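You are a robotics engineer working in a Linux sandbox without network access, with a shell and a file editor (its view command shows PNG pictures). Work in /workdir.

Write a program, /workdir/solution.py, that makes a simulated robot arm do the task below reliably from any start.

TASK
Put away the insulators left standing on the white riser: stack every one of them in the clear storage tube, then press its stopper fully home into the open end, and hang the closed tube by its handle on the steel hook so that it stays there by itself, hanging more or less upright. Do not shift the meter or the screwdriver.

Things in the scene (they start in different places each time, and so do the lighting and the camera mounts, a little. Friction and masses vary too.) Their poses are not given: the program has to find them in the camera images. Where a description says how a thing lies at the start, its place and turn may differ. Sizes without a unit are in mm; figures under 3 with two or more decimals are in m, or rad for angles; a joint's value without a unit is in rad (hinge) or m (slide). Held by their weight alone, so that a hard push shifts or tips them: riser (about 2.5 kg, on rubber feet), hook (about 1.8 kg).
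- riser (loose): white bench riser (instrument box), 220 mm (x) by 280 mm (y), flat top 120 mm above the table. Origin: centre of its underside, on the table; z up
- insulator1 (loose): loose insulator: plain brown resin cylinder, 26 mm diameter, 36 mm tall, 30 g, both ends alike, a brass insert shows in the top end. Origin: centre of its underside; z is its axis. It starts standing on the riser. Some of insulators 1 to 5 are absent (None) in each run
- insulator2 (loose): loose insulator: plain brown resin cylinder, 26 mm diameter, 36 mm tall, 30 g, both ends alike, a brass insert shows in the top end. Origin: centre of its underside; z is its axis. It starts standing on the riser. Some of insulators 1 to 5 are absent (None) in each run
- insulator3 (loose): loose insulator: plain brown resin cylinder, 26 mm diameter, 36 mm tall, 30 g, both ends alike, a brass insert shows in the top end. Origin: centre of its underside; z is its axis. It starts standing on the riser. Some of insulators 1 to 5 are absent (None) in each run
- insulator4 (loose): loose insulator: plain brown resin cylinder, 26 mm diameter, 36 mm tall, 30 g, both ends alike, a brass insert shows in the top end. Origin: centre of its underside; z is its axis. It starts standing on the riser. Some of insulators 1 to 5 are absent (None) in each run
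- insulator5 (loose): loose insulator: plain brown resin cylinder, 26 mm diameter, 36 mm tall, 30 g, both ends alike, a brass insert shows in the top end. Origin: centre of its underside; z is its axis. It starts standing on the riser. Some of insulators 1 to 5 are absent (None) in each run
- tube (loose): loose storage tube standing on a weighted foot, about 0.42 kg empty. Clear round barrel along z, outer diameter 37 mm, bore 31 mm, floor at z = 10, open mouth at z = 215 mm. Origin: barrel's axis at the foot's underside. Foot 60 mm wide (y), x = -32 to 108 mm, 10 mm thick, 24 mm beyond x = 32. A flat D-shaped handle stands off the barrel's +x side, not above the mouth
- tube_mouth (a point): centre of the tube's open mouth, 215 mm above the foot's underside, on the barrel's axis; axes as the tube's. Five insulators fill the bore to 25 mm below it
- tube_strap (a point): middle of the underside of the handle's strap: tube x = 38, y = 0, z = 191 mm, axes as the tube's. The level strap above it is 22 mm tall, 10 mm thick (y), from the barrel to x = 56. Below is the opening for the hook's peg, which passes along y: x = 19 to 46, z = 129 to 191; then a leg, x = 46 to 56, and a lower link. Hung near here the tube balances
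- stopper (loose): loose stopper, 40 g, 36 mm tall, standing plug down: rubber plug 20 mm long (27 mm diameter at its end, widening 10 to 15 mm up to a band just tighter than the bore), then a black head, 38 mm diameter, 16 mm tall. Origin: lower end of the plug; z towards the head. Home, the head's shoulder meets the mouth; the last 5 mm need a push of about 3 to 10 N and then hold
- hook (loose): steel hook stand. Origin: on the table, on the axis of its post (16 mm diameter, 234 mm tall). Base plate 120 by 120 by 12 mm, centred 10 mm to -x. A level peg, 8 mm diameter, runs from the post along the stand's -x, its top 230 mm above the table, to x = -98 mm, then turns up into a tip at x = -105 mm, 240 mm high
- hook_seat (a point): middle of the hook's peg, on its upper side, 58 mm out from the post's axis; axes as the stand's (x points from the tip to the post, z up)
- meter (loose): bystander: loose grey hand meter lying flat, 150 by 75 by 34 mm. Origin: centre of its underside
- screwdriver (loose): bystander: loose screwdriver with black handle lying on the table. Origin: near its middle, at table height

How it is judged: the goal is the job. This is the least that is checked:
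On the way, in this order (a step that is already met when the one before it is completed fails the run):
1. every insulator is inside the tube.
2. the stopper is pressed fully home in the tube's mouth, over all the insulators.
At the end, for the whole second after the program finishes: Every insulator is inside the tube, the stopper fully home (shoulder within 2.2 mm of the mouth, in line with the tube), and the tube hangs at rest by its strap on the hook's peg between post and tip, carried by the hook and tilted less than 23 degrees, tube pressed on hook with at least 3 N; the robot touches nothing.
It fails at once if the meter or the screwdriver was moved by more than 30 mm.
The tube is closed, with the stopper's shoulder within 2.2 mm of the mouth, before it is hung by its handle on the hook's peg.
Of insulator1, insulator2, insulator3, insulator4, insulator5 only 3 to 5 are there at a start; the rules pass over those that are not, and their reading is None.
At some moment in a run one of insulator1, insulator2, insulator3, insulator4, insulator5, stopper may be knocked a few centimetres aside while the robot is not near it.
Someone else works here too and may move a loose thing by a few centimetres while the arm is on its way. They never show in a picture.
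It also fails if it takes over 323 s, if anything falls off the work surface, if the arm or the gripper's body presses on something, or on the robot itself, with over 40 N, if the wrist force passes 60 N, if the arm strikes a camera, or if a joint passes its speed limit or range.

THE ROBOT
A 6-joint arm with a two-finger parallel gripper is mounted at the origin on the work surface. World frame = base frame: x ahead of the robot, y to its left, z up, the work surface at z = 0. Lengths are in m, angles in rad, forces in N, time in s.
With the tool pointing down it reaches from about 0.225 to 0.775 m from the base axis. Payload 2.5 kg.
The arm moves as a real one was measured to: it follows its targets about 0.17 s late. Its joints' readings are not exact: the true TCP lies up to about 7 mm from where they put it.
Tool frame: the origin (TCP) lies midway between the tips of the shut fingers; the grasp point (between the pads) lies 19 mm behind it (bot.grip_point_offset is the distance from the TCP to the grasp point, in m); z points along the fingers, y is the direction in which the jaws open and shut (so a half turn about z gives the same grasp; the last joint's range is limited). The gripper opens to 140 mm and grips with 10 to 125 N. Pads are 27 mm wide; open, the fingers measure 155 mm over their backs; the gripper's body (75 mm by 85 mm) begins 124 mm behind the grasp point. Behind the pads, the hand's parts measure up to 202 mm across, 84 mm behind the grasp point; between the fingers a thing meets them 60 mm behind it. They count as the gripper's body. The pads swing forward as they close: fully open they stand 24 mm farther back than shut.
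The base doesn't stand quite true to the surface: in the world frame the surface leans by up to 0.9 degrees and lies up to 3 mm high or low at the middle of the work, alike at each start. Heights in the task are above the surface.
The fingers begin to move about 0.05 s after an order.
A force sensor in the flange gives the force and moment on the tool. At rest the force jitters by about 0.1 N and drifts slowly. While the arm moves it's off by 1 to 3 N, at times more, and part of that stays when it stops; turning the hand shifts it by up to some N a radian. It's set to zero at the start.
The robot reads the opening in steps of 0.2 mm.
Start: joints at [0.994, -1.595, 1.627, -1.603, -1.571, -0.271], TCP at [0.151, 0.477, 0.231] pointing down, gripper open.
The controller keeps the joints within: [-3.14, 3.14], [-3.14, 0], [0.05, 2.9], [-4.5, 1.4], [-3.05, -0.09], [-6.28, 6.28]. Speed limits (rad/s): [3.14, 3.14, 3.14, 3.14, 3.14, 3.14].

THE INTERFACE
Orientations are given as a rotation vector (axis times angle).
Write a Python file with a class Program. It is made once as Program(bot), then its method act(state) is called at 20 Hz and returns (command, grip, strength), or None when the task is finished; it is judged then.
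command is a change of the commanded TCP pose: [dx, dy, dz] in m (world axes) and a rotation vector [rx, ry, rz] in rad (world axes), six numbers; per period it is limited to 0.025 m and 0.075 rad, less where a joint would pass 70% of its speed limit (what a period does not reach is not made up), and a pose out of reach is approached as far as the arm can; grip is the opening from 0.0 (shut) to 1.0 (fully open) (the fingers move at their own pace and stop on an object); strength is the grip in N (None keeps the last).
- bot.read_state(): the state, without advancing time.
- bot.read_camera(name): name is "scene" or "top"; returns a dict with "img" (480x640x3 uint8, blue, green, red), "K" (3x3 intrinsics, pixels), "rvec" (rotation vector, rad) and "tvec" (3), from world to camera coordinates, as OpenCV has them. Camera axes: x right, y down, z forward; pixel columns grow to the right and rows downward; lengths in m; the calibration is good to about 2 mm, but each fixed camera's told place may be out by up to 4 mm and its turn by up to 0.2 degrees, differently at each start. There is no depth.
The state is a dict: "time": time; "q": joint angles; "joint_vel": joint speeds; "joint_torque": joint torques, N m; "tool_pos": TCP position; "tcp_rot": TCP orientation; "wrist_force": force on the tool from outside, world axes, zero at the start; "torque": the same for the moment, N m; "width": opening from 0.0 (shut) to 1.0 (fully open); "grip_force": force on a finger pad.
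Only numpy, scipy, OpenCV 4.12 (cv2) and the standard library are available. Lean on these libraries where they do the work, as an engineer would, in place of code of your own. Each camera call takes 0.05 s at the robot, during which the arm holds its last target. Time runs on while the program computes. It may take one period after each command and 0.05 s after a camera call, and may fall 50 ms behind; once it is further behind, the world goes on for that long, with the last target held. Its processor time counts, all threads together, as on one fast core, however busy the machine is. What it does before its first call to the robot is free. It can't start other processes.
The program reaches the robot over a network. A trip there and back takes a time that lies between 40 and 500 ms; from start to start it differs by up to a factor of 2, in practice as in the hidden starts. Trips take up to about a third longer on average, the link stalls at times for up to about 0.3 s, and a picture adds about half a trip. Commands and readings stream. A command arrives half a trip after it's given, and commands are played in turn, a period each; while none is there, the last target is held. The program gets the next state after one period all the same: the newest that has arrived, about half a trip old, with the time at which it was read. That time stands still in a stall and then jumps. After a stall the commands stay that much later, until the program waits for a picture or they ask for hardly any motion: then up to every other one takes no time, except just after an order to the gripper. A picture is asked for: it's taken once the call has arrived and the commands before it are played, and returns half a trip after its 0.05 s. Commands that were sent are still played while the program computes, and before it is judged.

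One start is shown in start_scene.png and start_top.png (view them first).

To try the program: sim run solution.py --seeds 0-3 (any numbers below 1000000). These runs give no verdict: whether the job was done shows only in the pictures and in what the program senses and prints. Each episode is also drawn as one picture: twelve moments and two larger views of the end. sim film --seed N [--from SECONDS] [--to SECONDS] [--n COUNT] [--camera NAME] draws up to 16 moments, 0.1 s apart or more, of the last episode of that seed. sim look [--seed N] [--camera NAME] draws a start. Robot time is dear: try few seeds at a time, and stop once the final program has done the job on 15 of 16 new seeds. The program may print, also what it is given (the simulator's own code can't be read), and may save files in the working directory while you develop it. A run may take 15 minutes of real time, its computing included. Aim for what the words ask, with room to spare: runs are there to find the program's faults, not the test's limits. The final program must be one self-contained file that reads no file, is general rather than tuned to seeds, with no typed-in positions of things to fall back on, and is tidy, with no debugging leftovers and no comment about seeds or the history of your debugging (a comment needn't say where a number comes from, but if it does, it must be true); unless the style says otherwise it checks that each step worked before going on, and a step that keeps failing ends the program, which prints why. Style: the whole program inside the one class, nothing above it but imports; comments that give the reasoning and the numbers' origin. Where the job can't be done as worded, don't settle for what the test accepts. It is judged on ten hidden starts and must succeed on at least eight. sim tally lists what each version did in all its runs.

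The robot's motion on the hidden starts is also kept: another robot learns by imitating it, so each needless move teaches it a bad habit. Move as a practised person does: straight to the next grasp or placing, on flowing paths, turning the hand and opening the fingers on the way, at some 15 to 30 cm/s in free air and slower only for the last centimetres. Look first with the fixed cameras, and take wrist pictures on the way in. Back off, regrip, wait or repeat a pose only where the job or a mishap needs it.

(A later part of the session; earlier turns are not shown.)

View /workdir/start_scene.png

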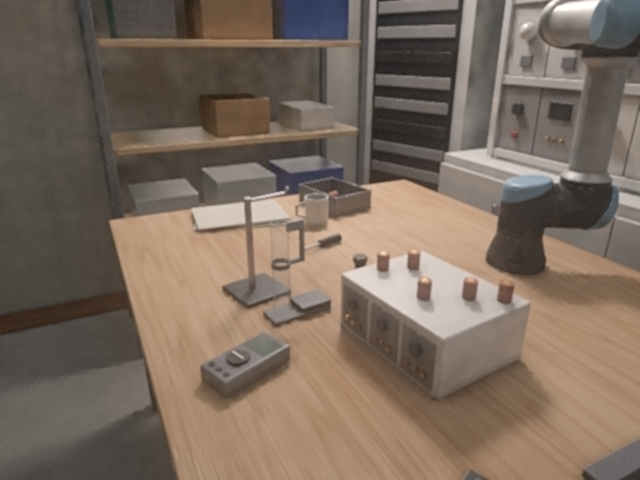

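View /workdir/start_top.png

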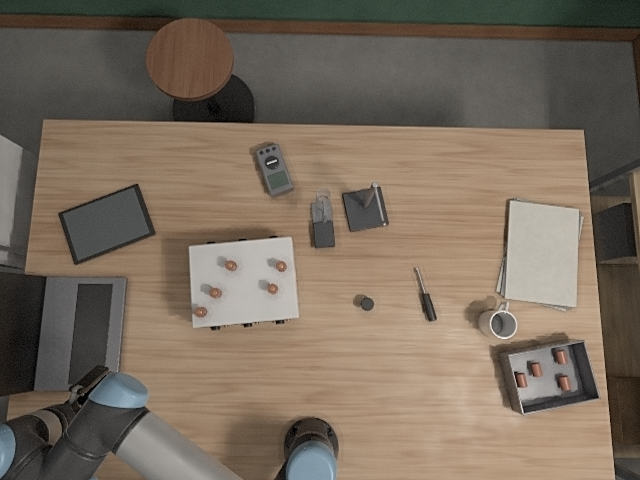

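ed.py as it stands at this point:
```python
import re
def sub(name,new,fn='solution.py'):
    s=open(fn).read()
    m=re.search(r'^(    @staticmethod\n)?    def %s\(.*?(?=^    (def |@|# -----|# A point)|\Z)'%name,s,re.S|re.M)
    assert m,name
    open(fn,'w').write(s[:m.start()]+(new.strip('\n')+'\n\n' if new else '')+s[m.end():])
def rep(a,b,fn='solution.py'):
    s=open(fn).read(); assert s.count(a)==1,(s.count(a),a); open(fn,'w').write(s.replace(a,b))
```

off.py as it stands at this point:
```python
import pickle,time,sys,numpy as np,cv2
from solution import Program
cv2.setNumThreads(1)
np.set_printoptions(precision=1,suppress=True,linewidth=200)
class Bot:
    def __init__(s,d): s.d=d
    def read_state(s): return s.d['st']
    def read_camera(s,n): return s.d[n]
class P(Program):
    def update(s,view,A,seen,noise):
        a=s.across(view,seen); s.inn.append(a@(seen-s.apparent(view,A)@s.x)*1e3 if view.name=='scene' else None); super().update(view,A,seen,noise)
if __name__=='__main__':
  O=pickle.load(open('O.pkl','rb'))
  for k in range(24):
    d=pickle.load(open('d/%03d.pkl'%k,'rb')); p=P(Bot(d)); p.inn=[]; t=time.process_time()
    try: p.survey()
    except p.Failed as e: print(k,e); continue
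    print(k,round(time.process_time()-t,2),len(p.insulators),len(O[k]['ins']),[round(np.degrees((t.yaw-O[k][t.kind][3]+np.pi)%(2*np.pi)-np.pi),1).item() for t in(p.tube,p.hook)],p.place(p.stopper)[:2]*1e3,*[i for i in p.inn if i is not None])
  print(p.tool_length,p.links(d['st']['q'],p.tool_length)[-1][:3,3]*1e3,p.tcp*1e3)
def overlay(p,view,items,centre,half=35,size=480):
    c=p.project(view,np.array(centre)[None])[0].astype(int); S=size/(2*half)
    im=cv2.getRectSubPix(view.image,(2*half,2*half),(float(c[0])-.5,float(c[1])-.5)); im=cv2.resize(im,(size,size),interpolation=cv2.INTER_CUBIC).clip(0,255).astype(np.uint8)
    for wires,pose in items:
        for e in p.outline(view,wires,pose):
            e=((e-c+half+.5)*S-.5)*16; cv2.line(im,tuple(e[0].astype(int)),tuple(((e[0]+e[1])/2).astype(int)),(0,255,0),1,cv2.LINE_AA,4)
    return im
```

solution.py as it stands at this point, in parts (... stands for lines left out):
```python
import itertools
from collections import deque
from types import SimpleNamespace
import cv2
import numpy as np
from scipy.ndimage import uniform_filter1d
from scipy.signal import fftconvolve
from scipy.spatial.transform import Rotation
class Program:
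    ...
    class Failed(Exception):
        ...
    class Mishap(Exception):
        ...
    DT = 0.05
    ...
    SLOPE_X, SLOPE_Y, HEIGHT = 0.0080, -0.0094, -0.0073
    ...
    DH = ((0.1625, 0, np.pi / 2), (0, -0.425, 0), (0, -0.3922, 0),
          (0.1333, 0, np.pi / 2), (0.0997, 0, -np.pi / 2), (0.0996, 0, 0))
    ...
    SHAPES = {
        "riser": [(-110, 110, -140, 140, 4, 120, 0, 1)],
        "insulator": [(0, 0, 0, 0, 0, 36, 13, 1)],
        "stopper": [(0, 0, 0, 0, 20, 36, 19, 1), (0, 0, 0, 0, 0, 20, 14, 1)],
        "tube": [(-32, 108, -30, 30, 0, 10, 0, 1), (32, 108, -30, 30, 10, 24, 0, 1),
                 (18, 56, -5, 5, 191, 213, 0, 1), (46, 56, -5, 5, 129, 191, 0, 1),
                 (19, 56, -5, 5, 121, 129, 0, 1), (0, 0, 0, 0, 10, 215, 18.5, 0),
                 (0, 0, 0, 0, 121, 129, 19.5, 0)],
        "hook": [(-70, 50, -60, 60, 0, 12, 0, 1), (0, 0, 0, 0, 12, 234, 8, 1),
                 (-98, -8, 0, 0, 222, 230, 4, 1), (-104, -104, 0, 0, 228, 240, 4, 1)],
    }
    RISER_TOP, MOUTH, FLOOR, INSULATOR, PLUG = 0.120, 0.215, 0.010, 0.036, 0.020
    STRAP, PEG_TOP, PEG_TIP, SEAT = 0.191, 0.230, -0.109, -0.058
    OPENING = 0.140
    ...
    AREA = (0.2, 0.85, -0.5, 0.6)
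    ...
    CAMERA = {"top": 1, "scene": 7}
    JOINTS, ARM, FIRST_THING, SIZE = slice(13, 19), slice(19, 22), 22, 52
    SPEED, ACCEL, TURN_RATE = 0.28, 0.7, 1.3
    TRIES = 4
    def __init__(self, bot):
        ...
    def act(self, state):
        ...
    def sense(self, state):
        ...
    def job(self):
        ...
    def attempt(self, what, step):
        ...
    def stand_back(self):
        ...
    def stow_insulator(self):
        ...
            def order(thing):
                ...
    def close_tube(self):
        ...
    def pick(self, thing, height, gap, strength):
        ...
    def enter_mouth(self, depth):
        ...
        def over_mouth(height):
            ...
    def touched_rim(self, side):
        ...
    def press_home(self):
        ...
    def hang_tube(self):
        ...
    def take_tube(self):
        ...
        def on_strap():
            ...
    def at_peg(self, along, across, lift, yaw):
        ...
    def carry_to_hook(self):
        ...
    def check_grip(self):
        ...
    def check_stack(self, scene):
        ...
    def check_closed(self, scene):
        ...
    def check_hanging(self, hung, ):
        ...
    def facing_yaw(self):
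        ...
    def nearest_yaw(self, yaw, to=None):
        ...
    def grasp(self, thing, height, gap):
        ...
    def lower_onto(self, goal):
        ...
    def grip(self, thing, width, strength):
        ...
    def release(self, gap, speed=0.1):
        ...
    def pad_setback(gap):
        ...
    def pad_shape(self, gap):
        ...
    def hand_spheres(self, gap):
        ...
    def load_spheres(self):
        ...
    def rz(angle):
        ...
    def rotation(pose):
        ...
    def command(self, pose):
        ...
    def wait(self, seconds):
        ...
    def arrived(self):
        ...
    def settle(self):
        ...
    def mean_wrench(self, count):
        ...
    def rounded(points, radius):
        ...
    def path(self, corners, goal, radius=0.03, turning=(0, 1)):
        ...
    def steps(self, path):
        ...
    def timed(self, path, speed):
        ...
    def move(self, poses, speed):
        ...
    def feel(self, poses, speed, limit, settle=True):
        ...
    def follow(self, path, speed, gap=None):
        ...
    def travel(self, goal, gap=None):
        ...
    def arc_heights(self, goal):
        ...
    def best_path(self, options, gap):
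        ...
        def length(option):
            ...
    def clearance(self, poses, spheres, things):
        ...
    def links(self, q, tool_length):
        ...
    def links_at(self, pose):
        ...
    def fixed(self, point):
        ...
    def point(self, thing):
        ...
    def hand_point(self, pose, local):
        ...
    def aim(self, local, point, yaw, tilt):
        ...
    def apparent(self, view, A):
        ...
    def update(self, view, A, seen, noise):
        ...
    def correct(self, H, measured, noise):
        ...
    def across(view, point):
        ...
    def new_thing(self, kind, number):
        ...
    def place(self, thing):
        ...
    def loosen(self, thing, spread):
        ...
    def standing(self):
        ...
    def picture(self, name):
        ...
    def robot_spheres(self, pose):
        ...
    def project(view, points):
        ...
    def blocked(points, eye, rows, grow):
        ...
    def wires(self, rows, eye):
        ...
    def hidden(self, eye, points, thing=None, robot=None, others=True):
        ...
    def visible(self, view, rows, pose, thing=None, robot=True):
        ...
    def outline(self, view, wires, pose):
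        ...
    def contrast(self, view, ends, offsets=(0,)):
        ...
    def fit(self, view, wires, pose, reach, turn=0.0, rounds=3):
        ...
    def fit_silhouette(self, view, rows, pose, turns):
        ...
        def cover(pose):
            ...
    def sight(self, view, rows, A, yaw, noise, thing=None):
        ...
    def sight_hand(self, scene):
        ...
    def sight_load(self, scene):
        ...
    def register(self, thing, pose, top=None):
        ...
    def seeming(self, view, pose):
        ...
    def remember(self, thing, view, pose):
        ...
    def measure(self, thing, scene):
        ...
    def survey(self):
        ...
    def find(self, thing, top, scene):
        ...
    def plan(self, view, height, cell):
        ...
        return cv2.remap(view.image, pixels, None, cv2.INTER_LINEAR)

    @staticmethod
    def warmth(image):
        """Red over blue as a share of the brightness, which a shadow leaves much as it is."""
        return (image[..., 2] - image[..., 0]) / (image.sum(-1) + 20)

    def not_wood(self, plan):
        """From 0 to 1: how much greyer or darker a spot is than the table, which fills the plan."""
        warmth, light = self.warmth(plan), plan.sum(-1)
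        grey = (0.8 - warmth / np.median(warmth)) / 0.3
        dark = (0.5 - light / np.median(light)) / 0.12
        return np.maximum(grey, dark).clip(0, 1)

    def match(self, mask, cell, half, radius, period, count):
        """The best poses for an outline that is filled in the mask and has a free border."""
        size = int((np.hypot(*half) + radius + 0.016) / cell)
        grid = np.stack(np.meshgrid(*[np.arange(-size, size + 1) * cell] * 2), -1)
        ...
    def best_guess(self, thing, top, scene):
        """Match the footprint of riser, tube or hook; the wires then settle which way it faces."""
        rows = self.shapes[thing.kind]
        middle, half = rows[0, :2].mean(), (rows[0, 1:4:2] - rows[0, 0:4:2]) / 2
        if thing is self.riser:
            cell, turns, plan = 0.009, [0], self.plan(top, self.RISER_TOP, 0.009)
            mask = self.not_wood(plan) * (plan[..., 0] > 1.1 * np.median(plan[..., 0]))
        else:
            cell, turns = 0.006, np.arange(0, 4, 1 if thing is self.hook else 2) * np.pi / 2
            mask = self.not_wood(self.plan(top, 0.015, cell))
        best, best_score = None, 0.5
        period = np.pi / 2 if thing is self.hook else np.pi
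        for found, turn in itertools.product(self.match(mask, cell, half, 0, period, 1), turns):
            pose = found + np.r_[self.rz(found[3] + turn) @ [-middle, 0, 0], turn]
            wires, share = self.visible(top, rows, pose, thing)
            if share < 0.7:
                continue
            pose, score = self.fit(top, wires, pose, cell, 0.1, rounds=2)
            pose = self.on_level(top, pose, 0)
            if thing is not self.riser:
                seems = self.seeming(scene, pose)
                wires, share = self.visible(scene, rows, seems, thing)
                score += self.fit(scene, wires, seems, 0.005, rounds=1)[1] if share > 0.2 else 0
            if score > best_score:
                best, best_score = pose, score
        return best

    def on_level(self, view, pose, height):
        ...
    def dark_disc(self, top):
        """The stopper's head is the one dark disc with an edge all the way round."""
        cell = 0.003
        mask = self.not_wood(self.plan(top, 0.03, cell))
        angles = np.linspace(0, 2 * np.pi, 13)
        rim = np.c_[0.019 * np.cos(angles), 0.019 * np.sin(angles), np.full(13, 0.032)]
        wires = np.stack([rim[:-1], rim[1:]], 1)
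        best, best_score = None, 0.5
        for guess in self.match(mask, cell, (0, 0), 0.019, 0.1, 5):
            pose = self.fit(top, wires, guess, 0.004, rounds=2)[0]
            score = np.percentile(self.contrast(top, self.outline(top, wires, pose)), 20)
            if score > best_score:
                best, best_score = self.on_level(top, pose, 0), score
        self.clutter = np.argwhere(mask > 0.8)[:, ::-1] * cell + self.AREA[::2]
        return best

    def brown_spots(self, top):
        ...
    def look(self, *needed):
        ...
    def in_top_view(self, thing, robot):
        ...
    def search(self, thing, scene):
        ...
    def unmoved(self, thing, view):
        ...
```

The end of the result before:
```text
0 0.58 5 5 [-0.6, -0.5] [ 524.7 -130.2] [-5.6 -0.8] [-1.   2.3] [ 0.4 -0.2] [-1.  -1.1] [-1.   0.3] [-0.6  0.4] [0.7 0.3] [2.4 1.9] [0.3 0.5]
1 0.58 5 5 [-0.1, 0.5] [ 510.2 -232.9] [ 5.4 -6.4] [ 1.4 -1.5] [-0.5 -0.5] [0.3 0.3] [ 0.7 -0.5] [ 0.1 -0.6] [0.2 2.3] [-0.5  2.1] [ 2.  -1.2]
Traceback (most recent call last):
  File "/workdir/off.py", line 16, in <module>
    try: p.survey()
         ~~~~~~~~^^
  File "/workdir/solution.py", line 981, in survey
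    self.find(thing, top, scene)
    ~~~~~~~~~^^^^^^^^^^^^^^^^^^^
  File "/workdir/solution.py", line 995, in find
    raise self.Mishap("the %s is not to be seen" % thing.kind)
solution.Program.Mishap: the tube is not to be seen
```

```bash
cd /workdir; wc -l solution.py; grep -c "    def " solution.py; grep "    def " solution.py | sort | uniq -d; cat > e4.py <<'E'
from ed import *
sub('not_wood','''
    def not_wood(self, plan):
        """From 0 to 1: how much greyer a spot is than the table, which fills most of the plan."""
        warmth = self.warmth(plan)
        return ((0.8 - warmth / np.median(warmth)) / 0.3).clip(0, 1)
''')
rep("""        mask = self.not_wood(self.plan(top, 0.03, cell))
""","""        # The table's colour bleeds into so small a thing, so being dark counts as well.
        plan = self.plan(top, 0.03, cell)
        light = plan.sum(-1)
        mask = np.maximum(self.not_wood(plan), ((0.65 - light / np.median(light)) / 0.15).clip(0, 1))
""")
rep("period, 1), turns)","period, 2), turns)")
rep("0.019, 0.1, 5)","0.019, 0.1, 8)")
rep("except p.Failed as e","except (p.Failed,p.Mishap) as e","off.py")
E
python3 e4.py; OMP_NUM_THREADS=1 python3 off.py
```

```text
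1149 solution.py
99
0 1.05 5 5 [-0.6, -0.5] [ 524.7 -130.2] [-5.6 -0.8] [-1.   2.3] [ 0.4 -0.2] [-1.  -1.1] [-1.   0.3] [-0.6  0.4] [0.7 0.3] [2.4 1.9] [0.3 0.5]
1 0.86 5 5 [-0.1, 0.5] [ 510.2 -232.9] [ 5.4 -6.4] [ 1.4 -1.5] [-0.5 -0.5] [0.3 0.3] [ 0.7 -0.5] [ 0.1 -0.6] [0.2 2.3] [-0.5  2.1] [ 2.  -1.2]
2 0.76 5 5 [0.3, -0.9] [ 471.6 -164.4] [0.6 0.8] [ 1.  -1.2] [0.8 0.1] [0.2 1.4] [ 0.1 -0.3] [0.3 0.1] [-0.9 -0.8] [0.1 1.5]
3 0.72 5 5 [-0.6, 0.4] [ 448.4 -322.9] [2.9 1. ] [3.8 0.3] [-0.3  0.1] [ 0.1 -1. ] [ 0.4 -0. ] [-0.1 -0.1] [1.5 3.6] [1.7 0.9] [ 1.9 -4.1]
4 0.79 5 5 [-0.5, 0.1] [ 427.3 -135.1] [-1.   0.6] [ 0.2 -2.6] [0.2 0.6] [ 0.2 -0.6] [0.6 0.5] [ 0.5 -0.4] [-1.8  0.3] [0.  1.2] [-0.2  2.4]
5 0.88 5 5 [-1.2, 0.6] [ 459.6 -168. ] [-3.7 -0.8] [ 0.9 -2.9] [1.4 1.5] [0.1 0.3] [0.3 0.5] [ 0.2 -0.4] [-0.5  4.7] [ 0.2 -1.1] [0.2 1. ]
6 0.76 4 4 [1.1, 0.3] [ 445.4 -327.6] [ 2.3 -0.6] [-1.   0.2] [ 0.3 -0.9] [-0.1 -0.4] [0.3 0.2] [ 1.4 -1.4] [2.1 1.1] [ 1.8 -0.2]
7 0.86 3 3 [-1.2, -0.8] [ 425.9 -241.4] [-3.3  1.6] [ 0.2 -1.5] [-0.3 -0.8] [-0.6  0.6] [-0.  -0.9] [-0.8  0.6] [0.8 1.9]
8 0.74 3 3 [1.8, 2.1] [ 338.1 -368.2] [ 4.9 -0. ] [ 3.7 -0.2] [ 0.1 -1.4] [ 0.6 -0.4] [0.2 1.2] [-2.1  0.1] [0.9 2. ]
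9 0.71 4 4 [1.0, 0.0] [ 331.  -294.7] [ 0.6 -0.2] [-0.3 -1. ] [-0.3 -0.8] [-0.7 -0. ] [-0.   0.5] [-0.4 -0.5] [-1.   3.6] [ 0.9 -2.4]
10 0.79 3 3 [-0.7, 0.4] [ 397.5 -202.6] [1.  3.7] [ 1.  -2.9] [ 0.7 -0.6] [0.9 0.1] [-0.3  0.7] [-1.  -0.3] [ 0.4 -0. ]
11 0.74 5 5 [0.2, -0.2] [ 344.1 -318.3] [-3.7  0.4] [ 0.5 -1.4] [-0.7 -1.3] [-1.  -1.6] [ 0.1 -0.6] [-0.5 -0.1] [-0.   0.2] [0.8 3.1] [ 0.5 -2.2]
12 0.7 4 4 [-2.7, 0.3] [ 406.1 -177.9] [-3.5  1.8] [ 3.7 -2.5] [ 1.1 -0.1] [1.  0.2] [ 0.2 -0.5] [ 1.1 -0.8] [1.2 1.6]
13 0.75 3 3 [0.8, 0.0] [ 355.5 -285.4] [ 3.7 -1.1] [ 0.9 -2.6] [ 0.  -0.2] [ 0.4 -1.2] [ 1.2 -0.7] [-0.6 -0. ] [0.5 0.9]
14 0.83 3 3 [0.5, 0.8] [ 394.2 -214. ] [-2.9  1.9] [ 2.1 -1. ] [-1.4 -0.1] [-1. -1.] [-0.1  4.9] [-0.7 -1.3] [ 1.7 -4.2]
15 0.87 3 3 [-1.2, 0.9] [ 339.  -299.1] [-2.5  1.2] [ 3.  -1.1] [-0.3 -0.4] [-0.8 -0.5] [1.1 0.2] [0.3 1.4] [ 2.3 -1.2]
16 0.71 5 5 [-1.0, 0.8] [ 474.8 -210.3] [2.8 6.4] [ 0.5 -0.3] [-0.6 -0.3] [0. 0.] [0.  0.7] [-0.6 -0.3] [0.7 4.5] [0.4 0.5] [ 1.4 -1.1]
17 0.77 4 4 [-2.1, -0.7] [ 345.6 -321.7] [-8.4 -0.6] [-0.9 -0.7] [-0.2  0.7] [-0.1  0.1] [ 0.2 -0. ] [-0.9 -0.5] [0.4 0.9] [0.3 0.2]
18 0.82 5 5 [0.8, -0.2] [ 403.  -355.7] [1.  1.8] [ 1.6 -0. ] [-0.5  0.3] [-0.2 -0.2] [-0.1 -0.2] [-0.4 -0. ] [ 1. -0.] [1.  0.1] [2.5 0.8]
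19 0.75 4 4 [0.3, 1.0] [ 452.6 -344.4] [ 1.6 -2.9] [ 0.8 -2.3] [-0.3 -0.9] [-0.4  0.7] [-0.1  0.5] [ 0.5 -0.5] [0.6 0.5] [1.6 0.4]
20 0.7 3 3 [0.2, -0.3] [ 480.2 -366.9] [ 2.4 -6. ] [-0.  -1.2] [ 0.4 -0.3] [ 0.3 -0.4] [0.5 1.6] [-1.1  0.6] [1.3 0.1]
21 0.79 5 5 [0.2, -0.6] [ 524.  -198.9] [-0. -1.] [ 0.6 -2. ] [ 0.1 -1.1] [-0.2 -0.8] [ 0.2 -0.4] [-0.6 -0.6] [ 1.3 -0.2] [0.8 1.3] [2.4 0.4]
22 0.89 5 5 [-1.8, 0.1] [ 360.1 -274.9] [ 6.4 -0.2] [-0.5 -1.5] [0.6 0.9] [-0.1  1.1] [ 0.1 -0.4] [-0.  -0.2] [-1.7  1.1] [1.5 0.9] [1.2 0.7]
23 0.95 5 5 [-0.8, 0.1] [ 428.  -219.4] [ 1.3 -0.2] [3.4 0.3] [1.6 0.4] [ 0.6 -0.9] [-0.5 -0.1] [-0.7 -2. ] [-0.4  1.8] [ 0.7 -0. ] [2.3 1.1]
0.2437604834959086 [153.  474.1 241.7] [152.4 474.6 241.8]
```

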